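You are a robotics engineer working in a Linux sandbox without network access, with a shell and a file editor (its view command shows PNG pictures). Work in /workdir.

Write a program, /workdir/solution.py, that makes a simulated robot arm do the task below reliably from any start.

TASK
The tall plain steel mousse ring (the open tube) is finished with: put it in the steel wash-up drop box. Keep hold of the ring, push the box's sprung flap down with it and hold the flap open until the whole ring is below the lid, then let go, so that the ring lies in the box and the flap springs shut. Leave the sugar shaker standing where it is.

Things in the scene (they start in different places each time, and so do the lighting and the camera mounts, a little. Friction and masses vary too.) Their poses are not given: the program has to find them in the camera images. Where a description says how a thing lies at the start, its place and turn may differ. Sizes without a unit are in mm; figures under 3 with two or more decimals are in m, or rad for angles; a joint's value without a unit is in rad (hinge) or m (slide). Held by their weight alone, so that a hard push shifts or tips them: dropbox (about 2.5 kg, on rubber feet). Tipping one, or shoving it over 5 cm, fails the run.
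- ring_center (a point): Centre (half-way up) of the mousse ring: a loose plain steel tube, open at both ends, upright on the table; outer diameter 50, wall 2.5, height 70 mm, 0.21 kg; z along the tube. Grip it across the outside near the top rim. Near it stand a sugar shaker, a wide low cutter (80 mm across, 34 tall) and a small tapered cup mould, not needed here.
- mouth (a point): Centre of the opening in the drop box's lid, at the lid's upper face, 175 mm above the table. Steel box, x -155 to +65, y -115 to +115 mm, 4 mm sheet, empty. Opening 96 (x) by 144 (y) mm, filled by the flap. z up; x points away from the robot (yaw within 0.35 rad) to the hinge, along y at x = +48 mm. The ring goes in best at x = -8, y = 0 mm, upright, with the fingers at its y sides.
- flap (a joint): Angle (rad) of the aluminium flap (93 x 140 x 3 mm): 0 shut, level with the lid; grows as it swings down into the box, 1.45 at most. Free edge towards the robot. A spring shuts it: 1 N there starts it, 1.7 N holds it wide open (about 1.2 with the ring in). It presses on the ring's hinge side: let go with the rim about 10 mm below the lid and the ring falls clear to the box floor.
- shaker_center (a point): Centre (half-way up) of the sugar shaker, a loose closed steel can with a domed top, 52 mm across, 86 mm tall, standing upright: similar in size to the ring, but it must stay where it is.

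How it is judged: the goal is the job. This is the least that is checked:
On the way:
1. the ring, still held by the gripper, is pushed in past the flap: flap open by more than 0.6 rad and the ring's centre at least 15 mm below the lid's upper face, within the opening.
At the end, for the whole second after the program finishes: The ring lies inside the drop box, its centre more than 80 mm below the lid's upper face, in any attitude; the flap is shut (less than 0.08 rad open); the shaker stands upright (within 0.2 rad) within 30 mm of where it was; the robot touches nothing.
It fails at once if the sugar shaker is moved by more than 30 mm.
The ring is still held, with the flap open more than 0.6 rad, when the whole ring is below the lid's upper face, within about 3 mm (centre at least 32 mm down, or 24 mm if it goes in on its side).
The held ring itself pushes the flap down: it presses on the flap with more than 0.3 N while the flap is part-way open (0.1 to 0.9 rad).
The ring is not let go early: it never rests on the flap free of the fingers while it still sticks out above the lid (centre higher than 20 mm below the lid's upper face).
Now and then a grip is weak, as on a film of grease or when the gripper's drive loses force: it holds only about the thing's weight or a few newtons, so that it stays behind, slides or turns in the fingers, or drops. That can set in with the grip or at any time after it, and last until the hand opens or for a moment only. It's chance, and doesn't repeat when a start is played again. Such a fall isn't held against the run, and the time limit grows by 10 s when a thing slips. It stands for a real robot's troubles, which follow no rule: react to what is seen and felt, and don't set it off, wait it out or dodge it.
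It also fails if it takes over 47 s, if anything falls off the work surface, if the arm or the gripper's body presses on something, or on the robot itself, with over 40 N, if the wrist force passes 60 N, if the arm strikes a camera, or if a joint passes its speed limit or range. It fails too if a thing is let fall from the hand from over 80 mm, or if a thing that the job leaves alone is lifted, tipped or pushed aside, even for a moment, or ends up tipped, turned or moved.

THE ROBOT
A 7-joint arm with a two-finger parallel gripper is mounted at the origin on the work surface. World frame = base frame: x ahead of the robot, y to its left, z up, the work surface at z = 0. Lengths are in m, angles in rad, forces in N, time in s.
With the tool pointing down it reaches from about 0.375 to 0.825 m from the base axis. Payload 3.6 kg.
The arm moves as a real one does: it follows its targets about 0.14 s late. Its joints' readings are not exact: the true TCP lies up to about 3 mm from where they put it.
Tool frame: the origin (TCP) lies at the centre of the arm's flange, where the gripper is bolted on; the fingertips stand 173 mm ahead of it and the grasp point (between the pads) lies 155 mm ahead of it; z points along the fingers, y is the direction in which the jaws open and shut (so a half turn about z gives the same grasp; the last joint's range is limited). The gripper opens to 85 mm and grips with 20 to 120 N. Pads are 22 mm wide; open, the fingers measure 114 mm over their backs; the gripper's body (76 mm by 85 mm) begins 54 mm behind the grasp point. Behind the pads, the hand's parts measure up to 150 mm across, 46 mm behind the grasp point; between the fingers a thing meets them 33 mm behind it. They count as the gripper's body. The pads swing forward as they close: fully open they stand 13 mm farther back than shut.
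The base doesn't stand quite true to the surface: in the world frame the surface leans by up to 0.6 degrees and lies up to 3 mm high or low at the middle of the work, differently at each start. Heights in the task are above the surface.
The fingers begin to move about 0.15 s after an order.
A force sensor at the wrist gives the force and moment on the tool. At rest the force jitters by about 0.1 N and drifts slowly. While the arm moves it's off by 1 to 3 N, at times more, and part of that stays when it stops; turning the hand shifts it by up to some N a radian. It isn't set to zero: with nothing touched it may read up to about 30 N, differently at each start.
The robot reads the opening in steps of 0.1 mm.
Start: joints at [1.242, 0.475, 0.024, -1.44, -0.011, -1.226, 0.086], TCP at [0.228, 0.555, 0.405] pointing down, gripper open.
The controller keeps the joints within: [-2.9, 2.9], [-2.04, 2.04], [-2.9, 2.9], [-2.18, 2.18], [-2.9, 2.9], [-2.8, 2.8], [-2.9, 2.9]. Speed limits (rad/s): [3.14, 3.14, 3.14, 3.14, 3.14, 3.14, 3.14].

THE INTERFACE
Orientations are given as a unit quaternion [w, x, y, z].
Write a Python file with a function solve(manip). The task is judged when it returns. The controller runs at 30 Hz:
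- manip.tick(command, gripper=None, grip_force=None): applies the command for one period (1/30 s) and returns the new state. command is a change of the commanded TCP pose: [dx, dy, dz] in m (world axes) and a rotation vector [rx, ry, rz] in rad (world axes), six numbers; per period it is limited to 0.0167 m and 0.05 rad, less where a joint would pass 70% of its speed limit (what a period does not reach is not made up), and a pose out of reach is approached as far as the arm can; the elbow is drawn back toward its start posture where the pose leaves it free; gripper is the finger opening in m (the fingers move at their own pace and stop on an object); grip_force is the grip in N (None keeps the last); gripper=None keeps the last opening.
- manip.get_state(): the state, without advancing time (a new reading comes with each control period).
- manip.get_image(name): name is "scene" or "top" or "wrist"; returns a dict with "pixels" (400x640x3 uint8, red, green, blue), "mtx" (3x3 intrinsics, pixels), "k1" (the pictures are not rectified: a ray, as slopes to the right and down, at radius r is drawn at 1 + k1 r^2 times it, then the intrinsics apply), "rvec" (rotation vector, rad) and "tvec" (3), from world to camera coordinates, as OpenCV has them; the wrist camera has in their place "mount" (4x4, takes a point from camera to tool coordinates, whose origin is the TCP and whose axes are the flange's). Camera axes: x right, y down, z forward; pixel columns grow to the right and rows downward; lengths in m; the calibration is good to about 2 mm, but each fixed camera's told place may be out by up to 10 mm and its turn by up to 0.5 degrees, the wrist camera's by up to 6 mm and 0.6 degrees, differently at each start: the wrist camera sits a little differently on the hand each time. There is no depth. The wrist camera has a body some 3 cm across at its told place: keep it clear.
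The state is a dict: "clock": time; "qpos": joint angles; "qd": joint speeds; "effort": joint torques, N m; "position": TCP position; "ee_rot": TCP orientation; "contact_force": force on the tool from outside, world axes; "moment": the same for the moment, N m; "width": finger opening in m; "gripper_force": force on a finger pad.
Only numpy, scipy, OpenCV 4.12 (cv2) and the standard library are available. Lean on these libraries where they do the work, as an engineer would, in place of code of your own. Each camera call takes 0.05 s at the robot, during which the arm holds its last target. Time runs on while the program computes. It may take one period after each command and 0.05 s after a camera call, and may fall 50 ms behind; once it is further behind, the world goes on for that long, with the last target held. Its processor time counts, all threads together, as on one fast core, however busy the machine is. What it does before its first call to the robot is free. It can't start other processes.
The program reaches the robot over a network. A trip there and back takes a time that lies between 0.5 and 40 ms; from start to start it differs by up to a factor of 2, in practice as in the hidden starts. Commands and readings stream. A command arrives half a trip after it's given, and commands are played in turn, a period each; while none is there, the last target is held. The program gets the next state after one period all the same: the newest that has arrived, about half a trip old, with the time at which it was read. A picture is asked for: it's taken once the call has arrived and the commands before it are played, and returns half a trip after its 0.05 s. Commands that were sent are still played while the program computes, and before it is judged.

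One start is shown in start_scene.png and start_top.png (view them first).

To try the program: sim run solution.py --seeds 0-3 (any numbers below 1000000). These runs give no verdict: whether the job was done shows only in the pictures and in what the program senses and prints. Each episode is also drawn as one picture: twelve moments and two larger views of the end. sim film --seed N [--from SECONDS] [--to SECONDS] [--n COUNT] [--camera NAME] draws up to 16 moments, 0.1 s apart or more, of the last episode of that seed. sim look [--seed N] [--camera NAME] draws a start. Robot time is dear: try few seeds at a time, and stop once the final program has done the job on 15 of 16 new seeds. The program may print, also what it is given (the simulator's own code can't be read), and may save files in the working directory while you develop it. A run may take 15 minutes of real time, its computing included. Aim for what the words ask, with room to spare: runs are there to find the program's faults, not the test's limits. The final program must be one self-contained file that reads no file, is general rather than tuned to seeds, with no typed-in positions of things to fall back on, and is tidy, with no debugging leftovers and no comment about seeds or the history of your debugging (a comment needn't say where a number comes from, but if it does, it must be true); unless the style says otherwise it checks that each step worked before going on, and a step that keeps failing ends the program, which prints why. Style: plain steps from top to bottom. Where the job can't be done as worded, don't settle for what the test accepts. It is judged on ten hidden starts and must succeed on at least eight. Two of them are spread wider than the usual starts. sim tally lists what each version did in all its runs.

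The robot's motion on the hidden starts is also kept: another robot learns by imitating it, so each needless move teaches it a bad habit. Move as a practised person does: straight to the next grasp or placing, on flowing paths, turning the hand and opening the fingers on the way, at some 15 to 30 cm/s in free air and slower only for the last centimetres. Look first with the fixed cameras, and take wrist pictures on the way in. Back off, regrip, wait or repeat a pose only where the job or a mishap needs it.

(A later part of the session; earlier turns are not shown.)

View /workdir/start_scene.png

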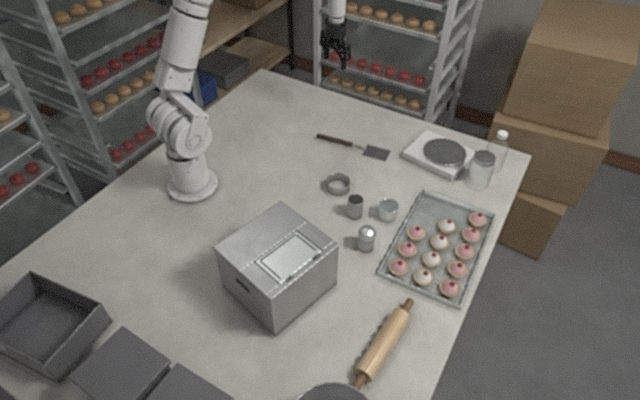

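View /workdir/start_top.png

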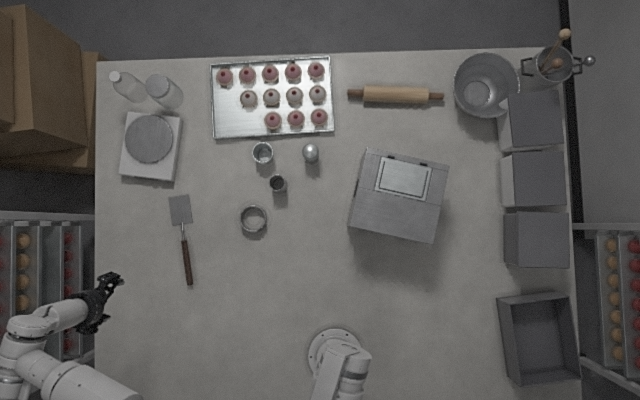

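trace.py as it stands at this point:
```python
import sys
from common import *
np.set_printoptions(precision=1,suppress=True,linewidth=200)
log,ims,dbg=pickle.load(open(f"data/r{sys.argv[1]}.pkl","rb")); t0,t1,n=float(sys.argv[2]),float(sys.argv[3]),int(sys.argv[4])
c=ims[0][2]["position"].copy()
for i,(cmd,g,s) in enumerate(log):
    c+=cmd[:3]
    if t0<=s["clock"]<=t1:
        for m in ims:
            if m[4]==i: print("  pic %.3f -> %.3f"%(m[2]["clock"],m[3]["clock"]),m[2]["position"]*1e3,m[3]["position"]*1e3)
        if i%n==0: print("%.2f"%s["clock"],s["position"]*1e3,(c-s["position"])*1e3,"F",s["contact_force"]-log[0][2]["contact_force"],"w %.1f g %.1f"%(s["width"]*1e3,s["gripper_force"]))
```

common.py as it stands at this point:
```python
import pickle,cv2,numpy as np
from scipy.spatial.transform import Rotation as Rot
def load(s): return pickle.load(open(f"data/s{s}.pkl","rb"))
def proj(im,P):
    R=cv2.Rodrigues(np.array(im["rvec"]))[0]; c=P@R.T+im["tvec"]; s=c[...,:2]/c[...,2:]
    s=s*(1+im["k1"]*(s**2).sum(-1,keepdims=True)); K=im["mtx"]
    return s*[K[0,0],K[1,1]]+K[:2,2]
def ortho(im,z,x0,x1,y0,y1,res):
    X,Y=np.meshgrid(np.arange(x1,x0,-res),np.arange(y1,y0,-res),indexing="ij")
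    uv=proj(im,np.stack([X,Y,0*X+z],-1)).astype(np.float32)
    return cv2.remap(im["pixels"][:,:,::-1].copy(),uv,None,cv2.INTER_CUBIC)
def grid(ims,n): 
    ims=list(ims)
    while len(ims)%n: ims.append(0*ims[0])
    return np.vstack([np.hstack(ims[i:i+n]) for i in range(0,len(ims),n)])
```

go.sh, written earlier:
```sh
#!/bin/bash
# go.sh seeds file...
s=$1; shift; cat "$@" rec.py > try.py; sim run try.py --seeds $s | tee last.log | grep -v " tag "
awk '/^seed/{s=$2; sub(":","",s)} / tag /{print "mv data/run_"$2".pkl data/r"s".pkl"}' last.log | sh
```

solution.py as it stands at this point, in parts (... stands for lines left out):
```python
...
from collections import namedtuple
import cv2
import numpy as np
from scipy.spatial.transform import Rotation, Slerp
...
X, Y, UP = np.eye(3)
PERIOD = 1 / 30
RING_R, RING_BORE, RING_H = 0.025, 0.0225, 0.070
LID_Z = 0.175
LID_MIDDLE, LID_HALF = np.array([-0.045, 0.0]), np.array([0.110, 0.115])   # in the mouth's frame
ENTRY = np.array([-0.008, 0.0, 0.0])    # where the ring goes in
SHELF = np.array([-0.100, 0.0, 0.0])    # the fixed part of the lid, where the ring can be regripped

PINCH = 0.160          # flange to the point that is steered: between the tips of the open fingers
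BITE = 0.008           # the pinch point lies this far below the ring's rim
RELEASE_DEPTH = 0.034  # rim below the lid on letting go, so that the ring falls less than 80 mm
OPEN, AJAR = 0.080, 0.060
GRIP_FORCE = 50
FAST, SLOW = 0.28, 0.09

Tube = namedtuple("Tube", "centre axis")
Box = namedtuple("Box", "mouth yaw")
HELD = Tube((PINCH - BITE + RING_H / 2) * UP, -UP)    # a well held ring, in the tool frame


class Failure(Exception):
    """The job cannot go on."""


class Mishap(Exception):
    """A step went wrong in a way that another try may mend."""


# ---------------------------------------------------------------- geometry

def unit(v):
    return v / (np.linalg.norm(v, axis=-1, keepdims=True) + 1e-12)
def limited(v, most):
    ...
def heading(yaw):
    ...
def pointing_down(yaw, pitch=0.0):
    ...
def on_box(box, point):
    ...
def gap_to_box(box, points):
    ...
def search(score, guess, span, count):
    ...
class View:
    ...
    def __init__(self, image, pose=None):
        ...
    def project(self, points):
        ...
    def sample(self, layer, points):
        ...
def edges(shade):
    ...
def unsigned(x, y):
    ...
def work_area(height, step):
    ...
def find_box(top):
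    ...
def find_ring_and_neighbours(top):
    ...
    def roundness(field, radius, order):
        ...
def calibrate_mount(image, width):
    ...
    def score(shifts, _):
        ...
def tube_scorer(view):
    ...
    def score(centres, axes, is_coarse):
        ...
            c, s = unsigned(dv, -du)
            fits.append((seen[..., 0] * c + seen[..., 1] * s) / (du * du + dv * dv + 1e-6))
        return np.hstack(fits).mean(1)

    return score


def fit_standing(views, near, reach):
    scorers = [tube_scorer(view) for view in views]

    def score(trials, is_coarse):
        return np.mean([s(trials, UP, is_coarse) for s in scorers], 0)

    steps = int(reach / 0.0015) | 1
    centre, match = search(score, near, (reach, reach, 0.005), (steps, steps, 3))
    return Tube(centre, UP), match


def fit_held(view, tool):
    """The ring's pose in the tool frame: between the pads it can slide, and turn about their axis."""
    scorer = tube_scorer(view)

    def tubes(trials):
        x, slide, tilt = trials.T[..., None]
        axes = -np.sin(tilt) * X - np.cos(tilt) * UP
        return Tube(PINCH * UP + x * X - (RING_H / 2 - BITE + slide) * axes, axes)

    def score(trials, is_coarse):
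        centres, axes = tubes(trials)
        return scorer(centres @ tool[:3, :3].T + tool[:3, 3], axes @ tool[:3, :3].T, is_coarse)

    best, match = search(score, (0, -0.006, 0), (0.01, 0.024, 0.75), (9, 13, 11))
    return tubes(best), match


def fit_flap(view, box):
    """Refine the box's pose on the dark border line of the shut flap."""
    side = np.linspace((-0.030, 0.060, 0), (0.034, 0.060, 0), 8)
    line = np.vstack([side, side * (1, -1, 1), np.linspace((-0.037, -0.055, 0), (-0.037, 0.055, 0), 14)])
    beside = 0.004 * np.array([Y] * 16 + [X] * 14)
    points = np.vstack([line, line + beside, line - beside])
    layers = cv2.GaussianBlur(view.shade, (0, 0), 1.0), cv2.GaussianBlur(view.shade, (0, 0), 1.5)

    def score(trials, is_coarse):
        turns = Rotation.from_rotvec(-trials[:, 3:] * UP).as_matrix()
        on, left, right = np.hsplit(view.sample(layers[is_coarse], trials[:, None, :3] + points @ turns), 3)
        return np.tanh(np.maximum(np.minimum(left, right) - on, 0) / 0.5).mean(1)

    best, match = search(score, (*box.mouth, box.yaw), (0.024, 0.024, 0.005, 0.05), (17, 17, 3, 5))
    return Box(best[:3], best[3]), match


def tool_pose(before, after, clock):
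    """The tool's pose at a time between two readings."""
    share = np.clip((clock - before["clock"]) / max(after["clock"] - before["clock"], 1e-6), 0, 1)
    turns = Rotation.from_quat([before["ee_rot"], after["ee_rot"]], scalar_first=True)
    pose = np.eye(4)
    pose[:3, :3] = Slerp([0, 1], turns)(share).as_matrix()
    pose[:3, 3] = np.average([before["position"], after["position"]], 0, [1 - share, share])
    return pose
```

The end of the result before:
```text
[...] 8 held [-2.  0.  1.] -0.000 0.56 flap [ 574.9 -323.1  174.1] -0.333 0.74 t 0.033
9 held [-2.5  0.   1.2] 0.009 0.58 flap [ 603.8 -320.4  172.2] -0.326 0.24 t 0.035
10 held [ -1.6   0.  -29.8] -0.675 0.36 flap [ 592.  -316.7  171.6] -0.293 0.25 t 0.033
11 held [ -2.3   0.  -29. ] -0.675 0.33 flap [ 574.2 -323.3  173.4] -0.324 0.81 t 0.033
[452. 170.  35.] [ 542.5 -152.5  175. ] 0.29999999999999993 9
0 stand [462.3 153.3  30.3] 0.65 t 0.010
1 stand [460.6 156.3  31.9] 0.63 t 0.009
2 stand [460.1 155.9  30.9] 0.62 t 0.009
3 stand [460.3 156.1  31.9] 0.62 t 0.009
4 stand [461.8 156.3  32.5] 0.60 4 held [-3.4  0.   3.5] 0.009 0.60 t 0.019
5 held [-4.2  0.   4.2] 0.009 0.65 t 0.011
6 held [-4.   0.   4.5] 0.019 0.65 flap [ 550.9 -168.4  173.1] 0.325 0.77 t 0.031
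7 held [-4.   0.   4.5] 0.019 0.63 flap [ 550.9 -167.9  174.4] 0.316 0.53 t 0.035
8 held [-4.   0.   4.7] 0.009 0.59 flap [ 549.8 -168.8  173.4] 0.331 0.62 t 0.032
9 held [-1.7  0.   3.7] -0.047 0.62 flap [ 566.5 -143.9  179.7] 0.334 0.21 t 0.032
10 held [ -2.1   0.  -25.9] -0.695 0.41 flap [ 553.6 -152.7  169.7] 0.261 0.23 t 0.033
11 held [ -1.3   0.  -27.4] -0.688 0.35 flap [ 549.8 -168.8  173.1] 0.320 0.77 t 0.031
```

```bash
cd /workdir; python3 - <<'E'
s=open("solution.py").read()
s=s[:s.index("def fit_flap")]
s=s.replace("BITE = 0.008 ","BITE = 0.010 ")
s=s.replace("OPEN, AJAR =","MAX_DEPTH = 0.048      # pinch point below the lid: the gripper's body stays above it\nOPEN, AJAR =")
s=s.replace("FAST, SLOW = 0.28, 0.09\n","FAST, SLOW = 0.28, 0.10\nTRIES = 4\n")
s=s.replace('''in the tool frame


class Failure''','''in the tool frame

# The open hand as spheres (x, y, z, radius) in the tool frame: fingers, body, wrist and camera.
HAND = np.array([(0, side * y, z, r) for side in (-1, 1)
                 for y, z, r in ((0.044, 0.154, 0.012), (0.048, 0.132, 0.014), (0.056, 0.109, 0.020))]
                + [(0, 0, z, 0.055) for z in (0.06, 0.0, -0.06, -0.12)] + [(0.076, 0.018, 0.029, 0.028)])


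class Failure''')
a=s.index("def fit_standing"); b=s.index("def fit_held")
s=s[:a]+'''def fit_standing(view, foot, reach):
    """The ring upright on a surface, within reach of the point foot on it."""
    scorer, steps = tube_scorer(view), int(reach / 0.0015) | 1
    centre, match = search(lambda trials, is_coarse: scorer(trials, UP, is_coarse),
                           foot + RING_H / 2 * UP, (reach, reach, 0.005), (steps, steps, 3))
    return Tube(centre, UP), match


def fit_lying(view, foot, reach):
    """The ring on its side on a surface, within reach of the point foot on it."""
    scorer, steps = tube_scorer(view), int(reach / 0.0015) | 1
    best, match = search(lambda trials, is_coarse: scorer(trials[:, :3], heading(trials[:, 3]), is_coarse),
                         (*(foot + RING_R * UP), 0), (reach, reach, 0, np.pi / 2), (steps, steps, 1, 25))
    return Tube(best[:3], heading(best[3])), match


'''+s[b:]
s+='''def fit_flap(view, box):
    """Refine the box's pose on the dark border line of the shut flap and on the hinges."""
    half = np.vstack([np.linspace((-0.030, 0.060, 0), (0.034, 0.060, 0), 7),
                      np.linspace((-0.037, 0.010, 0), (-0.037, 0.055, 0), 4),
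                      np.linspace((0.0515, 0.039, 0.002), (0.0515, 0.051, 0.002), 2)])
    marks = np.vstack([half, half * (1, -1, 1)])
    beside = np.array(2 * ([0.004 * Y] * 7 + [0.004 * X] * 4 + [0.007 * X] * 2))
    points = np.vstack([marks, marks + beside, marks - beside])
    layers = cv2.GaussianBlur(view.shade, (0, 0), 1.0), cv2.GaussianBlur(view.shade, (0, 0), 1.5)

    def score(trials, is_coarse):
        turns = Rotation.from_rotvec(-trials[:, 3:] * UP).as_matrix()
        on, left, right = np.hsplit(view.sample(layers[is_coarse], trials[:, None, :3] + points @ turns), 3)
        return np.tanh(np.maximum(np.minimum(left, right) - on, 0) / 0.5).mean(1)

    best, match = search(score, (*box.mouth, box.yaw), (0.027, 0.027, 0.005, 0.04), (19, 19, 3, 3))
    return Box(best[:3], best[3]), match


def find_newcomer(before, now, box):
    """The place, on the table or on the lid, where the top picture has gained the most edges."""
    old, new = (cv2.magnitude(*edges(view.shade)) ** 4 for view in (before, now))
    gained = np.maximum(new - cv2.dilate(old, np.ones((2, 2), np.uint8)), 0)
    found = []
    for height in (0.0, box.mouth[2]):
        grid = work_area(height, 0.003)
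        amount = cv2.GaussianBlur(now.sample(gained, grid + RING_R * UP), (0, 0), 8)
        amount *= (gap_to_box(box, grid.reshape(-1, 3)).reshape(amount.shape) < 0) == (height > 0)
        _, most, _, (col, row) = cv2.minMaxLoc(amount)
        found.append((most, grid[row, col]))
    (on_table, table_place), (on_lid, lid_place) = found
    if max(on_table, on_lid) < 0.04:
        raise Failure("the ring is not to be seen any more: it may have fallen into the box")
    return lid_place if on_lid > 0.75 * on_table else table_place


# ---------------------------------------------------------------- moving

def tool_pose(before, after, clock):
    """The tool's pose at a time between two readings."""
    share = np.clip((clock - before["clock"]) / max(after["clock"] - before["clock"], 1e-6), 0, 1)
    turns = Rotation.from_quat([before["ee_rot"], after["ee_rot"]], scalar_first=True)
    pose = np.eye(4)
    pose[:3, :3] = Slerp([0, 1], turns)(share).as_matrix()
    pose[:3, 3] = np.average([before["position"], after["position"]], 0, [1 - share, share])
    return pose


class Arm:
    """Steers the pinch point with bounded acceleration, so that one move flows into the next."""

    def __init__(self, manip):
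        self.manip = manip
        self.mount = calibrate_mount(manip.get_image("wrist"), manip.get_state()["width"])
        self.state = manip.get_state()
        self.point, self.turn = self.home = self.measured()
        self.velocity, self.spin = np.zeros(3), np.zeros(3)
        self.opening, self.holding = OPEN, False

    def measured(self):
        turn = Rotation.from_quat(self.state["ee_rot"], scalar_first=True)
        return self.state["position"] + turn.apply(PINCH * UP), turn

    def step(self, velocity=0.0, spin=0.0):
        self.velocity = self.velocity + limited(velocity - self.velocity, 0.9 * PERIOD)
        self.spin = self.spin + limited(spin - self.spin, 4.0 * PERIOD)
        turn = Rotation.from_rotvec(self.spin * PERIOD) * self.turn
        shift = self.velocity * PERIOD - PINCH * (turn.apply(UP) - self.turn.apply(UP))
        self.point, self.turn = self.point + self.velocity * PERIOD, turn
        self.state = self.manip.tick(np.r_[shift, self.spin * PERIOD], self.opening, GRIP_FORCE)
        if self.holding and self.state["width"] < 0.040:
            self.holding = False
            raise Mishap("the ring slipped out of the fingers")

    def move(self, goal, turn=None, speed=FAST, within=0.0005, max_force=25.0):
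        """Head for a pose and return, still moving, once within the given distance of it."""
        turn = self.turn if turn is None else turn
        free = np.array(self.state["contact_force"])
        while True:
            way, twist = goal - self.point, (turn * self.turn.inv()).as_rotvec()
            distance, angle = np.linalg.norm(way) + 1e-9, np.linalg.norm(twist) + 1e-9
            if distance < within and angle < 5 * within:
                return
            rate = min(min(speed, np.sqrt(distance)) / distance, min(1.3, np.sqrt(5 * angle)) / angle, 12)
            self.step(way * rate, twist * rate)
            if np.linalg.norm(self.state["contact_force"] - free) > max_force:
                self.velocity, self.spin = np.zeros(3), np.zeros(3)
                self.move(self.measured()[0] - 0.005 * unit(way), max_force=np.inf)
                raise Mishap("the hand or the ring ran into something")

    def pause(self, seconds, until=lambda: False):
        for _ in range(round(seconds / PERIOD)):
            self.step()
            if until():
                return True
        return False

    def settle_at(self, goal, turn):
        """Move to a pose, and make up for what the joints' speed limits cut off on the way."""
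        for _ in range(3):
            self.move(goal, turn)
            self.pause(0.3)
            point, reached = self.measured()
            if np.linalg.norm(point - goal) < 0.008 and (reached * turn.inv()).magnitude() < 0.04:
                return
            self.point, self.turn = point, reached
        raise Failure("the arm cannot reach the ring")

    def grip(self):
        self.opening = 0.0
        firm = self.pause(1.0, until=lambda: self.state["gripper_force"] > GRIP_FORCE / 2)
        if not firm or abs(self.state["width"] - 2 * RING_R) > 0.006:
            raise Mishap("the fingers got no firm hold of the ring")
        self.holding = True

    def release(self, opening):
        self.opening, self.holding = opening, False
        if not self.pause(1.5, until=lambda: self.state["width"] > opening - 0.003):
            raise Failure("the fingers do not open")

    def look(self):
        """A wrist picture, and the tool's pose when it was taken."""
        image = self.manip.get_image("wrist")
        before, self.state = self.state, self.manip.get_state()
        tool = tool_pose(before, self.state, self.state["clock"] - 0.05)
        return View(image, tool @ self.mount), tool


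def clearance(point, turn, box, neighbours):
    """The least distance of the open hand from the box and the other things."""
    centres = point + turn.apply(HAND[:, :3] - PINCH * UP)
    gaps = [np.maximum(gap_to_box(box, centres), centres[:, 2] - LID_Z)]
    gaps += [np.maximum(np.linalg.norm((centres - thing)[:, :2], axis=1) - 0.03, centres[:, 2] - 0.09)
             for thing in neighbours]
    return np.min(gaps - HAND[:, 3])


def roomiest(poses, liked, box, neighbours):
    """Of the (point, turn) poses, the one with room around the hand and nearest to the liked turn."""
    return max(poses, key=lambda pose: min(clearance(*pose, box, neighbours), 0.03)
               - 0.008 * (pose[1] * liked.inv()).magnitude())


# ---------------------------------------------------------------- the steps

def pick(arm, ring, box, neighbours):
    """Grip the standing ring near its rim; returns the ring as the wrist camera saw it."""
    to_grip = (RING_H / 2 - BITE) * UP
    bearing = np.arctan2(ring.centre[1], ring.centre[0])
    poses = [(ring.centre + to_grip, pointing_down(bearing + yaw)) for yaw in np.linspace(-1.8, 1.8, 37)]
    is_near = np.linalg.norm((arm.point - ring.centre)[:2]) < 0.03
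    point, turn = roomiest(poses, arm.turn if is_near else pointing_down(bearing), box, neighbours)
    if not is_near:
        arm.move(point + 0.07 * UP, turn, within=0.025)
        ring, match = fit_standing(arm.look()[0], ring.centre - RING_H / 2 * UP, 0.03)
        print("DBG stand", (ring.centre + to_grip - point).round(4), round(match, 2), "clear", round(clearance(point, turn, box, neighbours), 3), "yaw", round(turn.as_euler("ZXY")[0], 2))
        if match < 0.4:
            raise Mishap("the wrist camera does not see the ring where it was expected")
    arm.move(ring.centre + to_grip + min(0.03, (arm.point - point)[2]) * UP, turn, 0.18, within=0.012)
    arm.move(ring.centre + to_grip, turn, SLOW, max_force=10)
    arm.grip()
    return ring


def carry(arm, box):
    """Lift the ring clear and swing it over the lid; returns the box and the held ring as seen on the way."""
    start, turn = arm.point, pointing_down(box.yaw)
    above = on_box(box, ENTRY + (RING_H - BITE + 0.04) * UP)
    route = np.linspace((*start[:2], above[2]), above, 50)
    share = np.argmax(gap_to_box(box, route) < 0.08)
    part_turned = Slerp([0, len(route)], Rotation.concatenate([arm.turn, turn]))(share)
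    if share > 0:
        arm.move(start + 0.12 * UP, within=0.05)
    arm.move(route[share], part_turned, within=0.03)
    arm.move(above, turn, within=0.05)
    for _ in range(2):
        view, tool = arm.look()
        (seen, flap_match), (held, ring_match) = fit_flap(view, box), fit_held(view, tool)
        print("DBG flap", (seen.mouth - box.mouth).round(4), round(flap_match, 2), "held", (held.centre - HELD.centre).round(4), round(held.axis[0], 2), round(ring_match, 2))
        if flap_match > 0.4:
            return seen, held if ring_match > 0.4 else HELD
        arm.move(above, turn)
    raise Failure("the wrist camera does not see the flap")


def push_in(arm, box, held):
    """Press the flap open with the ring until the whole ring is well below the lid."""
    rim = held.centre + RING_H / 2 * held.axis
    if abs(held.axis[0]) > 0.2 or rim[2] > PINCH + 0.003:
        raise Mishap("the ring has shifted in the fingers")
    entry, turn = on_box(box, ENTRY - held.centre[0] * X), pointing_down(box.yaw)
    hang = rim[2] - PINCH
    arm.move(entry + (hang + RING_H + 0.02) * UP, turn, within=0.012)
    arm.move(entry + (hang + RING_H - 0.01) * UP, turn, SLOW, within=0.012, max_force=15)
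    arm.move(entry - min(RELEASE_DEPTH - hang, MAX_DEPTH) * UP, turn, SLOW, max_force=15)
    arm.pause(0.5, until=lambda: arm.measured()[0][2] < arm.point[2] + 0.004)


def let_go(arm, box):
    """Drop the ring, draw the fingers out, and check that the flap has sprung shut."""
    arm.release(AJAR)
    arm.move(np.r_[arm.point[:2], box.mouth[2] + 0.07], speed=0.2)
    for _ in range(3):
        arm.pause(0.2)
        match = fit_flap(arm.look()[0], box)[1]
        print("DBG shut", round(match, 2))
        if match > 0.5:
            return
    raise Failure("the flap has not shut")


# ---------------------------------------------------------------- after a mishap

def set_down(arm, held, foot, yaw):
    """Stand the held ring on the point foot and open the fingers, leaving the hand upright around it."""
    turn = pointing_down(yaw, np.arcsin(held.axis[0]))
    ring = Tube(foot + RING_H / 2 * UP, UP)
    point = ring.centre - turn.apply(held.centre - PINCH * UP)
    arm.settle_at(point + 0.015 * UP, turn)
    free = arm.state["contact_force"][2]
    while arm.state["contact_force"][2] < free + 3 and arm.point[2] > point[2] - 0.008:
        arm.step(-0.02 * UP)
    arm.velocity = np.zeros(3)
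    arm.move(arm.point + 0.003 * UP, max_force=np.inf)
    arm.release(OPEN)
    arm.move(foot + (RING_H + 0.02) * UP, pointing_down(yaw))
    return ring


def stand_up(arm, ring, box, neighbours):
    """Take a lying ring by one end with the hand leaning one way, and stand it by leaning the other."""
    bearing = np.arctan2(ring.centre[1], ring.centre[0])
    outward = ring.axis if ring.axis @ heading(bearing) > 0 else -ring.axis
    yaw, lever = np.arctan2(outward[1], outward[0]), RING_H / 2 - 0.014
    poses = [(ring.centre + end * lever * outward, pointing_down(yaw, -end * np.pi / 4)) for end in (-1, 1)]
    point, turn = roomiest(poses, arm.turn, box, neighbours)
    if clearance(point, turn, box, neighbours) < 0.003:
        raise Failure("the ring lies too close to other things to be taken")
    arm.settle_at(point + 0.06 * UP, turn)
    arm.move(point, turn, SLOW, max_force=10)
    arm.grip()
    held = Tube(PINCH * UP + turn.inv().apply(ring.centre - point), turn.inv().apply(unit(point - ring.centre)))
    foot = ring.centre - RING_R * UP
    yaws = bearing + np.linspace(-1.8, 1.8, 19)
    poses = [(foot + (RING_H / 2 + lever) * UP, pointing_down(y, np.arcsin(held.axis[0]))) for y in yaws]
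    ahead = roomiest(poses, turn, box, neighbours)[1].apply(X)
    arm.move(point + 0.05 * UP, within=0.015)
    return set_down(arm, held, foot, np.arctan2(ahead[1], ahead[0]))


def travel_high(arm, goal, turn):
    """Go to a pose by a way that clears the box."""
    height = max(LID_Z + 0.05, goal[2], arm.point[2])
    arm.move(np.r_[arm.point[:2], height], within=0.03)
    arm.move(np.r_[goal[:2], height], turn, within=0.03)
    arm.settle_at(goal, turn)


def recover(arm, ring, box, neighbours, first_top):
    """Get the ring standing free again, and find it."""
    if arm.holding:
        over_lid = gap_to_box(box, arm.point) < 0.05
        if over_lid:
            arm.move(np.r_[arm.point[:2], box.mouth[2] + 0.10])
        foot = on_box(box, SHELF) if over_lid else ring.centre - RING_H / 2 * UP
        ahead = arm.turn.apply(X)
        ring = set_down(arm, fit_held(*arm.look())[0], foot, np.arctan2(ahead[1], ahead[0]))
    else:
        floor = box.mouth[2] if gap_to_box(box, arm.point) < 0 else 0.0
        arm.opening = AJAR
        arm.pause(0.3)
        arm.move(np.r_[arm.point[:2], max(arm.point[2], floor + RING_H + 0.03)])
        arm.release(OPEN)
    seen, match = fit_standing(arm.look()[0], ring.centre - RING_H / 2 * UP, 0.03)
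    print("DBG again", seen.centre.round(4), round(match, 2), arm.state["clock"])
    if match > 0.45:
        return seen

    travel_high(arm, *arm.home)
    foot = find_newcomer(first_top, View(arm.manip.get_image("top")), box)
    travel_high(arm, foot + 0.16 * UP, pointing_down(np.arctan2(foot[1], foot[0])))
    view = arm.look()[0]
    print("DBG lost", foot, fit_standing(view, foot, 0.045), fit_lying(view, foot, 0.045), arm.state["clock"])
    seen, match = max(fit_standing(view, foot, 0.045), fit_lying(view, foot, 0.045), key=lambda fit: fit[1])
    if match < 0.35:
        raise Mishap("the fallen ring is not where the top camera saw it")
    return seen if seen.axis[2] else stand_up(arm, seen, box, neighbours)


def solve(manip):
    try:
        top = View(manip.get_image("top"))
        box = find_box(top)
        ring, neighbours = find_ring_and_neighbours(top)
        arm = Arm(manip)
        for attempt in range(TRIES):
            try:
                if attempt:
                    ring = recover(arm, ring, box, neighbours, top)
                ring = pick(arm, ring, box, neighbours)
                box, held = carry(arm, box)
                push_in(arm, box, held)
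                break
            except Mishap as mishap:
                print(f"At {arm.state['clock']:.1f} s: {mishap}.")
        else:
            raise Failure(f"{TRIES} tries have failed")
        let_go(arm, box)
        print("The ring is in the box and the flap is shut.")
    except (Failure, Mishap) as reason:
        print(f"Stopped: {reason}.")
'''
open("solution.py","w").write(s)
E
./go.sh 2-9 solution.py
```

```text
seed 2: ran (10.42 s, 0.12 s of it while the program computed)
  peaks (forces smoothed over 0.04 s; joint_speed as a share of its limit): {'wrist_N': 10.76, 'joint_speed': 0.29}
  printed:
    DBG stand [-0.0094 -0.0067 -0.0034] 0.67 clear 0.064 yaw -3.12
    DBG flap [-0.0097 -0.0032 -0.0031] 0.62 held [-0.0024  0.      0.0022] -0.01 0.54
    DBG shut 0.88
    The ring is in the box and the flap is shut.
seed 3: ran (9.85 s, 0.12 s of it while the program computed)
  peaks (forces smoothed over 0.04 s; joint_speed as a share of its limit): {'wrist_N': 18.86, 'joint_speed': 0.2}
  printed:
    DBG stand [-0.0004  0.0075 -0.0047] 0.69 clear 0.094 yaw -2.51
    DBG flap [-0.0002  0.0047 -0.0056] 0.77 held [-0.0015  0.      0.005 ] 0.01 0.56
    DBG shut 0.8
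    The ring is in the box and the flap is shut.
seed 4: ran (10.38 s, 0.12 s of it while the program computed)
  peaks (forces smoothed over 0.04 s; joint_speed as a share of its limit): {'wrist_N': 9.09, 'joint_speed': 0.21}
  printed:
    DBG stand [ 0.0077 -0.0024 -0.0028] 0.57 clear 0.045 yaw 3.1
    DBG flap [ 0.0099 -0.0041  0.0041] 0.73 held [-0.0051  0.     -0.0015] 0.01 0.54
    DBG shut 0.68
    The ring is in the box and the flap is shut.
seed 5: ran (10.16 s, 0.12 s of it while the program computed)
  peaks (forces smoothed over 0.04 s; joint_speed as a share of its limit): {'wrist_N': 15.7, 'joint_speed': 0.34}
  printed:
    DBG stand [ 0.0002 -0.0026 -0.0028] 0.66 clear 0.07 yaw -2.75
    DBG flap [ 0.0051 -0.0062 -0.0022] 0.92 held [-0.002   0.      0.0007] 0.01 0.59
    DBG shut 0.81
    The ring is in the box and the flap is shut.
seed 6: ran (10.0 s, 0.11 s of it while the program computed)
  peaks (forces smoothed over 0.04 s; joint_speed as a share of its limit): {'wrist_N': 15.09, 'joint_speed': 0.34}
  printed:
    DBG stand [ 0.0039  0.0002 -0.0028] 0.62 clear 0.015 yaw -2.9
    DBG flap [0.003  0.003  0.0016] 0.66 held [-0.0037  0.      0.0005] 0.01 0.62
    DBG shut 0.82
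    The ring is in the box and the flap is shut.
seed 7: ran (12.92 s, 0.11 s of it while the program computed)
  peaks (forces smoothed over 0.04 s; joint_speed as a share of its limit): {'wrist_N': 15.41, 'joint_speed': 0.24}
  printed:
    DBG stand [ 0.     -0.0019 -0.0031] 0.69 clear 0.015 yaw 3.12
    At 4.4 s: the ring slipped out of the fingers.
    DBG again [ 0.5053 -0.0111  0.0303] 0.67 5.1833
    DBG flap [ 0.     -0.0028 -0.0031] 0.95 held [0.0003 0.     0.001 ] 0.06 0.48
    DBG shut 0.81
    The ring is in the box and the flap is shut.
seed 8: ran (9.63 s, 0.09 s of it while the program computed)
  peaks (forces smoothed over 0.04 s; joint_speed as a share of its limit): {'wrist_N': 16.51, 'joint_speed': 0.26}
  printed:
    DBG stand [-0.0004  0.0011 -0.0047] 0.56 clear 0.078 yaw -2.58
    DBG flap [0.0011 0.0023 0.0013] 0.78 held [-0.0047  0.      0.0035] -0.0 0.56
    DBG shut 0.84
    The ring is in the box and the flap is shut.
seed 9: ran (9.94 s, 0.12 s of it while the program computed)
  peaks (forces smoothed over 0.04 s; joint_speed as a share of its limit): {'wrist_N': 13.25, 'joint_speed': 0.2}
  printed:
    DBG stand [-0.0109 -0.0088 -0.0059] 0.6 clear 0.033 yaw -2.63
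    DBG flap [-0.0056 -0.0084 -0.0009] 0.83 held [-0.0043  0.     -0.0005] 0.01 0.59
    DBG shut 0.64
    The ring is in the box and the flap is shut.
seed 2 drawn, picture: /workdir/pics/film_34_2.png
seed 3 drawn, picture: /workdir/pics/film_34_3.png
seed 4 drawn, picture: /workdir/pics/film_34_4.png
seed 5 drawn, picture: /workdir/pics/film_34_5.png
seed 6 drawn, picture: /workdir/pics/film_34_6.png
seed 7 drawn, picture: /workdir/pics/film_34_7.png
seed 8 drawn, picture: /workdir/pics/film_34_8.png
seed 9 drawn, picture: /workdir/pics/film_34_9.png
8 run
```

```bash
cd /workdir; python3 trace.py 7 3.2 7.2 2; cat > v6.py <<'E'
from common import *
from solution import *
np.set_printoptions(precision=1,suppress=True,linewidth=200)
for s in range(2,10):
    log,ims,_=pickle.load(open(f"data/r{s}.pkl","rb"))
    st=ims[1][3]; c=st["position"].copy(); R=Rot.from_quat(st["ee_rot"],scalar_first=True); seen=0
    for cmd,g,st in log:
        c+=cmd[:3]; R=Rot.from_rotvec(cmd[3:])*R; M=Rot.from_quat(st["ee_rot"],scalar_first=True)
        if (seen==0 and st["width"]<0.056) or (seen==1 and g>0.05):
            seen+=1; print(s,"pinch err tool",R.inv().apply(st["position"]+M.apply(PINCH*UP)-c-R.apply(PINCH*UP))*1e3,"rot",(R.inv()*M).as_rotvec()*1e3,end=" | ")
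    print()
E
python3 v6.py
```

View /workdir/pics/film_34_7.png

```text
3.23 [511.4 -11.4 258.2] [  0.3   0.3 -20.4] F [-0.1 -2.3 -0.1] w 80.1 g 0.0
3.30 [511.3 -11.5 251. ] [  0.4   0.1 -19.9] F [-0.2 -2.5  0.3] w 80.1 g 0.0
3.37 [511.3 -11.4 244.1] [  0.6  -0.2 -19.7] F [-0.2 -2.2  0.9] w 80.1 g 0.0
3.43 [511.3 -11.1 237.3] [  0.6  -0.7 -17.7] F [-0.5 -1.6  0.6] w 80.1 g 0.0
3.50 [511.2 -10.7 230.9] [  0.7  -1.2 -13. ] F [-0.4 -1.7 -0. ] w 80.1 g 0.0
3.57 [511.1 -10.2 225.9] [ 0.8 -1.6 -8.7] F [-0.4 -0.8 -0.3] w 80.1 g 0.0
3.63 [511.1  -9.8 223.1] [ 0.9 -2.  -5.8] F [-0.3 -1.3 -0.5] w 80.1 g 0.0
3.70 [511.1  -9.6 221.8] [ 0.8 -2.3 -4.5] F [-0.4 -2.  -0.2] w 80.1 g 0.0
3.77 [511.2  -9.3 221.2] [ 0.8 -2.6 -3.9] F [-0.1 -1.8 -0.1] w 77.6 g 0.0
3.83 [511.2  -8.9 220.6] [ 0.8 -3.  -3.4] F [-0.5 -1.3 -0.1] w 68.6 g 0.0
3.90 [511.1  -9.6 220.1] [ 0.8 -2.2 -2.9] F [-0.5 -2.   0.5] w 59.0 g 0.0
3.97 [511.1 -10.2 219.6] [ 0.9 -1.6 -2.4] F [0.3 1.3 5.6] w 49.0 g 2.6
4.03 [511.3 -10.5 219.9] [ 0.7 -1.3 -1.6] F [-0.   0.5 14.7] w 47.8 g 55.4
4.10 [511.4 -10.5 219.9] [ 0.6 -1.3  3.3] F [-0.1 -0.4  7.1] w 47.8 g 54.5
4.17 [511.3 -10.7 220.3] [ 0.7 -1.1 11.9] F [-0.3 -1.9 -3.2] w 47.8 g 52.9
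4.23 [510.4 -11.1 223.9] [ 1.6 -0.7 21.4] F [-0.  -1.6 -2.5] w 48.3 g 25.0
4.30 [508.9 -11.5 231.4] [ 3.1 -0.4 30.8] F [-0.9 -1.8 -1.6] w 48.6 g 9.4
4.37 [508.7 -11.6 243.2] [ 3.2 -0.2 36.7] F [ 0.8 -1.7 -0.6] w 47.5 g 0.0
4.43 [509.3 -11.6 258.4] [ 2.7 -1.  38.2] F [ 1.  -1.6  0.3] w 37.3 g 0.0
4.50 [509.7 -11.6 274.8] [ 2.3 -2.2 36.1] F [-0.6 -1.4 -0.6] w 26.6 g 0.0
4.57 [510.  -12.2 291.1] [ 2.1 -2.5 30. ] F [-0.4 -1.6  1.1] w 15.9 g 0.0
4.63 [510.2 -12.7 305.6] [ 1.9 -2.6 21.8] F [-0.9 -1.1  0.4] w 11.6 g 0.0
4.70 [510.2 -13.7 317.1] [ 1.9 -1.8 12.7] F [ 0.1 -2.3  1.5] w 21.3 g 0.0
4.77 [510.1 -14.8 325. ] [ 2.  -0.7  4.8] F [-0.8 -1.2  0.9] w 31.2 g 0.0
4.83 [510.3 -15.1 329.4] [ 1.8 -0.4  0.5] F [-0.5 -1.8  1. ] w 41.2 g 0.0
4.90 [510.5 -15.1 331.2] [ 1.6 -0.3 -1.4] F [-0.3 -2.   0.6] w 51.2 g 0.0
4.97 [510.6 -15.1 332. ] [ 1.5 -0.4 -2.2] F [-0.2 -2.   0.3] w 60.9 g 0.0
5.03 [510.8 -15.1 332.4] [ 1.3 -0.3 -2.6] F [-0.2 -1.9  0.3] w 70.5 g 0.0
5.10 [511.  -15.2 332.7] [ 1.1 -0.3 -2.9] F [-0.4 -1.4  0.5] w 79.1 g 0.0
  pic 5.100 -> 5.183 [511.  -15.2 332.7] [511.2 -15.2 333.1]
5.25 [511.3 -15.2 333.4] [ 0.5 -0.2 -6.5] F [-0.1 -2.1  0.4] w 80.1 g 0.0
5.32 [511.5 -15.1 333.3] [ -0.2   0.2 -13.4] F [-0.6 -2.1  0.2] w 80.1 g 0.0
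5.38 [511.7 -14.9 332.6] [ -1.3   0.5 -23.6] F [ 0.  -2.   0.7] w 80.1 g 0.0
5.45 [511.5 -14.8 327.7] [ -2.    1.  -30.7] F [ 0.3 -1.4  1.5] w 80.1 g 0.0
5.52 [510.6 -14.4 318.4] [ -2.2   1.3 -33.4] F [-0.3 -1.1  1.6] w 80.1 g 0.0
5.58 [509.7 -13.9 307.5] [ -2.2   1.4 -34.4] F [ 0.  -1.5 -0.4] w 80.1 g 0.0
5.65 [508.7 -13.3 295.9] [ -2.1   1.3 -33.3] F [-0.3 -2.1 -0.2] w 80.1 g 0.0
5.72 [507.8 -12.6 284.3] [ -1.8   1.1 -29.9] F [-0.3 -2.4 -0.8] w 80.1 g 0.0
5.78 [506.9 -12.1 273.8] [ -1.    0.6 -26. ] F [-1.1 -2.1  0.4] w 80.1 g 0.0
5.85 [506.2 -11.7 264.9] [ -0.5   0.2 -23.8] F [-0.9 -2.1  0.9] w 80.1 g 0.0
5.92 [505.8 -11.4 257. ] [ -0.2   0.1 -22.6] F [-0.6 -1.8 -0.1] w 80.1 g 0.0
5.98 [505.5 -11.3 249.5] [ -0.   -0.  -21.7] F [-0.6 -2.5  0.5] w 80.1 g 0.0
6.05 [505.2 -11.2 242.1] [  0.1  -0.  -20.8] F [-0.2 -1.5 -0.5] w 80.1 g 0.0
6.12 [505.  -11.1 234.9] [  0.3  -0.1 -17.5] F [-0.1 -2.6 -0.1] w 80.1 g 0.0
6.18 [504.7 -11.  228.4] [  0.5  -0.1 -12.4] F [-0.4 -1.3 -0.6] w 80.1 g 0.0
6.25 [504.5 -10.9 223.9] [ 0.7 -0.2 -8.1] F [-0.5 -1.3  0.2] w 80.1 g 0.0
6.32 [504.4 -10.9 221.4] [ 0.8 -0.2 -5.6] F [-0.3 -1.9  0.4] w 80.1 g 0.0
6.38 [504.4 -10.8 220.3] [ 0.8 -0.3 -4.5] F [-0.3 -1.8  0.1] w 80.1 g 0.0
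6.45 [504.4 -10.7 219.8] [ 0.9 -0.4 -4.1] F [-0.2 -1.8  0.4] w 73.2 g 0.0
6.52 [504.3 -10.7 219.6] [ 0.9 -0.4 -3.9] F [-0.3 -1.9  0.5] w 63.9 g 0.0
6.58 [504.3 -10.7 219.5] [ 0.9 -0.4 -3.7] F [-0.2 -1.7  0.5] w 54.1 g 0.0
6.65 [505.  -10.9 219.6] [ 0.3 -0.3 -3.8] F [ 1.8 -1.5 11.5] w 47.8 g 53.9
6.72 [505.1 -10.8 219.6] [ 0.1 -0.3 -0.9] F [ 0.1 -0.7 18.3] w 47.8 g 54.5
6.78 [505.2 -10.8 219.6] [ 0.  -0.3  6.1] F [ 0.2 -0.5 16.3] w 47.8 g 54.5
6.85 [504.6 -10.7 220.3] [ 0.6 -0.4 16.5] F [ 0.8 -2.1 -3.2] w 47.8 g 52.3
6.92 [502.9 -10.9 224.7] [ 2.3 -0.3 27.1] F [-0.3 -2.2 -3.6] w 47.8 g 52.2
6.98 [502.1 -11.  234.3] [ 3.2 -0.2 35.6] F [-1.  -2.1 -2.1] w 47.8 g 52.3
7.05 [502.7 -10.9 247.8] [ 2.5 -0.2 38.6] F [-1.4 -1.2 -2. ] w 47.8 g 52.3
7.12 [503.2 -10.9 263.9] [ 2.1 -2.4 40.5] F [-0.6 -1.9 -2. ] w 47.8 g 52.3
7.18 [503.7 -11.2 280.5] [ 1.9 -4.9 42.3] F [ 0.1 -2.  -2.1] w 47.8 g 52.3
2 pinch err tool [ 0.4  1.4 -1.4] rot [-4.4 -0.1  3.7] | 2 pinch err tool [ 1.   1.4 -3.2] rot [-3.1  1.8  1.7] | 
3 pinch err tool [ 0.7 -0.1 -3.9] rot [-3.   5.8  0.5] | 3 pinch err tool [ 0.6 -0.  -3.7] rot [-2.7  5.8  0.3] | 
4 pinch err tool [ 4.4  1.1 -0.3] rot [-4.4  2.4  5.2] | 4 pinch err tool [ 4.5 -0.1 -3. ] rot [-3.8  3.5  5.2] | 
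5 pinch err tool [ 1.4  0.7 -1. ] rot [-4.5  0.9  1.3] | 5 pinch err tool [ 1.3  0.3 -2.9] rot [-4.1  0.9  1.9] | 
6 pinch err tool [ 3.1  3.1 -1.7] rot [-4.3  1.4  4.9] | 6 pinch err tool [ 4.1  2.1 -3.4] rot [-2.7  2.7  6. ] | 
7 pinch err tool [-0.4 -1.7 -2.6] rot [-1.   3.4 -2.1] | 7 pinch err tool [-3.2 -1.5 37.7] rot [-0.1 -3.6  0.2] | 
8 pinch err tool [ 3.8  3.2 -3.7] rot [-3.2  7.7  6.3] | 8 pinch err tool [ 4.7  2.5 -3.7] rot [-3.6  7.1  5.4] | 
9 pinch err tool [ 4.2  2.9 -1.8] rot [-3.8  5.1  5.5] | 9 pinch err tool [ 4.5 -0.  -2.7] rot [-4.   3.4  5.2] |
```

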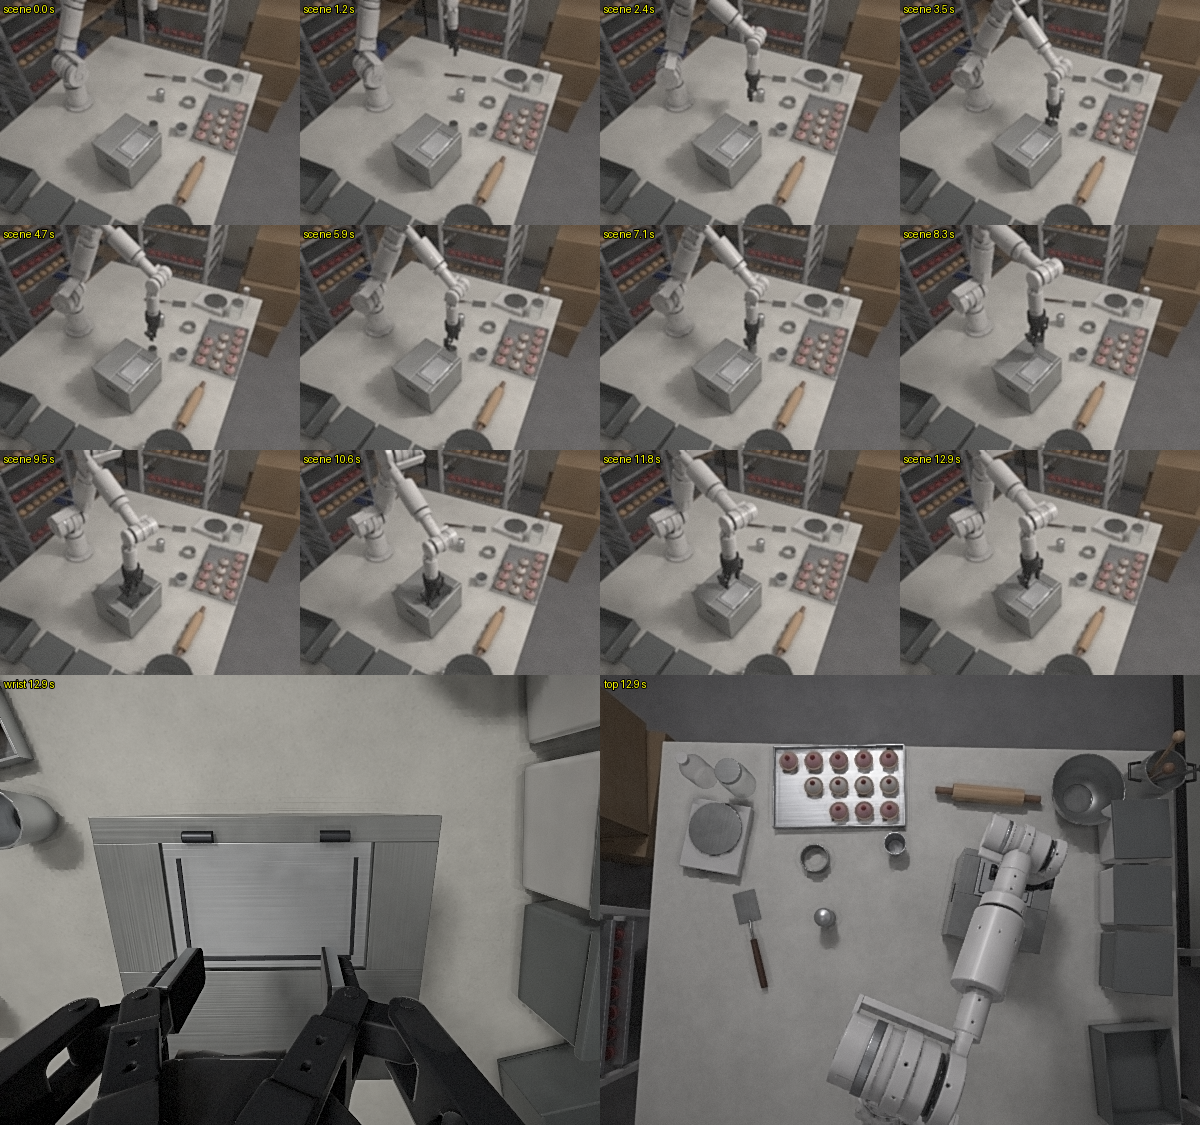

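```bash
cd /workdir; python3 - <<'E'
s=open("solution.py").read()
s=s.replace('''        self.velocity, self.spin = np.zeros(3), np.zeros(3)
        self.opening,''','''        self.trail = np.tile(self.point, (9, 1))    # the latest targets; the arm is at the middle one
        self.velocity, self.spin = np.zeros(3), np.zeros(3)
        self.opening,''')
s=s.replace('''GRIP_FORCE)
        if self.holding''','''GRIP_FORCE)
        self.trim()
        if self.holding''')
s=s.replace('''    def move(self''','''    def trim(self):
        """Draw the assumed target towards the readings, across the path only, where lag does not tell."""
        self.trail = np.vstack([self.trail[1:], self.point])
        error, path = self.measured()[0] - self.trail.mean(0), self.trail[-1] - self.trail[0]
        error -= path * (error @ path) / (path @ path + 0.004 ** 2)
        self.point, self.trail = self.point + 0.07 * error, self.trail + 0.07 * error

    def move(self''')
s=s.replace("self.point, self.turn = point, reached","self.point, self.turn, self.trail[:] = point, reached, point")
s=s.replace("the arm is at the middle one","the lagging arm is near their mean")
open("solution.py","w").write(s)
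E
cat > hook.py <<'E'

_h={}
def _hook(s,c,g,f):
    if s.log:
        st=s.log[-1][2]; p=st["position"]
        if "g" not in _h and st["gripper_force"]>30: _h["g"]=p.copy(); _h["box"]=find_box(View(s.ims[0][1]))
        if "g" in _h and "t" not in _h and _when(p,_h["g"],gap_to_box(_h["box"],p)): _h["t"]=st["clock"]; print("HOOK at",round(st["clock"],2))
        if "t" in _h and g>0.05: _h["done"]=1
        if "t" in _h and "done" not in _h and st["clock"]<_h["t"]+_for: g=_w
    return c,g,f
E
echo '_when=lambda p,g,gap:p[2]-g[2]>0.03; _for=0.25; _w=0.056' > hA.py
echo '_when=lambda p,g,gap:gap<0.16; _for=0.25; _w=0.056' > hB.py
echo '_when=lambda p,g,gap:gap<0.03; _for=0.25; _w=0.056' > hC.py
echo '_when=lambda p,g,gap:gap<0 and p[2]<0.40; _for=0.5; _w=0.056' > hD.py
echo '_when=lambda p,g,gap:gap<0 and p[2]<0.42; _for=5; _w=0.0495' > hE.py
./go.sh 10 solution.py hook.py hA.py;./go.sh 11 solution.py hook.py hB.py;./go.sh 14 solution.py hook.py hC.py;./go.sh 13 solution.py hook.py hD.py;./go.sh 15 solution.py hook.py hE.py
```

```text
seed 10: ran (27.92 s, 0.82 s of it while the program computed)
  peaks (forces smoothed over 0.04 s; joint_speed as a share of its limit): {'wrist_N': 21.39, 'joint_speed': 0.45}
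  printed:
    DBG stand [ 0.     -0.0028 -0.0003] 0.63 clear 0.073 yaw -2.55
    HOOK at 3.45
    At 4.0 s: the ring slipped out of the fingers.
    DBG again [0.3928 0.2516 0.0325] 0.29 4.8417
    DBG lost [0.354 0.295 0.   ] (Tube(centre=array([0.363375 , 0.3056875, 0.0309375]), axis=array([0., 0., 1.])), 0.13379138708114624) (Tube(centre=array([0.35775 , 0.284125, 0.025   ]), axis=array([0.71858162, 0.69544264, 0.        ])), 0.33720502257347107) 9.7
    At 9.7 s: the fallen ring is not where the top camera saw it.
    DBG again [0.3946 0.2769 0.025 ] 0.12 10.6833
    DBG lost [0.351 0.298 0.   ] (Tube(centre=array([0.3699375, 0.3075625, 0.0440625]), axis=array([0., 0., 1.])), 0.13487745821475983) (Tube(centre=array([0.3571875, 0.2846875, 0.025    ]), axis=array([0.72424708, 0.68954054, 0.        ])), 0.35087886452674866) 15.1667
    At 17.8 s: the fingers got no firm hold of the ring.
    DBG again [0.4096 0.2943 0.0272] 0.09 19.1167
    DBG lost [0.462 0.334 0.   ] (Tube(centre=array([0.474    , 0.33475  , 0.0353125]), axis=array([0., 0., 1.])), 0.16011588275432587) (Tube(centre=array([0.4595625, 0.322375 , 0.025    ]), axis=array([0.6775983 , 0.73543221, 0.        ])), 0.3529152274131775) 24.05
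    At 26.6 s: the hand or the ring ran into something.
    Stopped: 4 tries have failed.
seed 10 drawn, picture: /workdir/pics/film_35_10.png
1 run
seed 11: ran (15.43 s, 0.37 s of it while the program computed)
  peaks (forces smoothed over 0.04 s; joint_speed as a share of its limit): {'wrist_N': 17.47, 'joint_speed': 0.2}
  printed:
    DBG stand [ 0.0131 -0.0007 -0.0097] 0.51 clear 0.114 yaw -2.5
    HOOK at 4.8
    At 5.4 s: the ring slipped out of the fingers.
    DBG again [0.3296 0.2671 0.0291] 0.3 6.225
    DBG lost [ 0.423 -0.095  0.   ] (Tube(centre=array([ 0.4704375, -0.103625 ,  0.0278125]), axis=array([0., 0., 1.])), 0.27446165680885315) (Tube(centre=array([ 0.4295625, -0.0636875,  0.025    ]), axis=array([0.36751594, 0.93001722, 0.        ])), 0.5017969608306885) 13.8583
    Stopped: the ring lies too close to other things to be taken.
seed 11 drawn, picture: /workdir/pics/film_36_11.png
1 run
seed 14: ran (12.75 s, 0.08 s of it while the program computed)
  peaks (forces smoothed over 0.04 s; joint_speed as a share of its limit): {'wrist_N': 19.61, 'joint_speed': 0.19}
  printed:
    DBG stand [ 0.0056 -0.0079 -0.0047] 0.65 clear 0.114 yaw -2.49
    HOOK at 5.42
    DBG flap [ 0.0013 -0.0071  0.    ] 0.76 held [-0.0009  0.     -0.0003] -0.0 0.51
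    At 6.0 s: the ring slipped out of the fingers.
    DBG again [0.374  0.2645 0.0206] 0.0 7.1833
    Stopped: the ring is not to be seen any more: it may have fallen into the box.
seed 14 drawn, picture: /workdir/pics/film_37_14.png
1 run
seed 13: ran (20.33 s, 0.11 s of it while the program computed)
  peaks (forces smoothed over 0.04 s; joint_speed as a share of its limit): {'wrist_N': 35.83, 'joint_speed': 0.65}
  printed:
    DBG stand [-0.0088 -0.009  -0.0044] 0.63 clear 0.041 yaw -3.14
    DBG flap [-0.0011 -0.0043  0.0066] 0.56 held [-0.0359  0.      0.0117] 0.65 0.52
    At 6.0 s: the ring has shifted in the fingers.
    HOOK at 8.78
    DBG again [ 0.3946 -0.1747  0.2075] 0.54 10.3417
    DBG flap [-0.0043 -0.0026 -0.0066] 0.89 held [-0.0169  0.     -0.0121] 0.45 0.42
    At 12.0 s: the ring has shifted in the fingers.
    DBG again [ 0.395  -0.1787  0.2078] 0.53 15.625
    DBG flap [-0.0002 -0.0002 -0.0003] 0.89 held [-0.0038  0.     -0.0223] -0.7 0.45
    At 17.1 s: the ring has shifted in the fingers.
    At 19.0 s: the hand or the ring ran into something.
    Stopped: 4 tries have failed.
seed 13 drawn, picture: /workdir/pics/film_38_13.png
1 run
seed 15: ran (10.5 s, 0.11 s of it while the program computed)
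  peaks (forces smoothed over 0.04 s; joint_speed as a share of its limit): {'wrist_N': 9.56, 'joint_speed': 0.22}
  printed:
    DBG stand [-0.0011 -0.006  -0.0072] 0.46 clear 0.067 yaw 3.05
    DBG flap [-0.0013 -0.0083 -0.0066] 0.47 held [-0.026  0.     0.009] 0.43 0.36
    HOOK at 6.33
    DBG shut 0.76
    The ring is in the box and the flap is shut.
seed 15 drawn, picture: /workdir/pics/film_39_15.png
1 run
```

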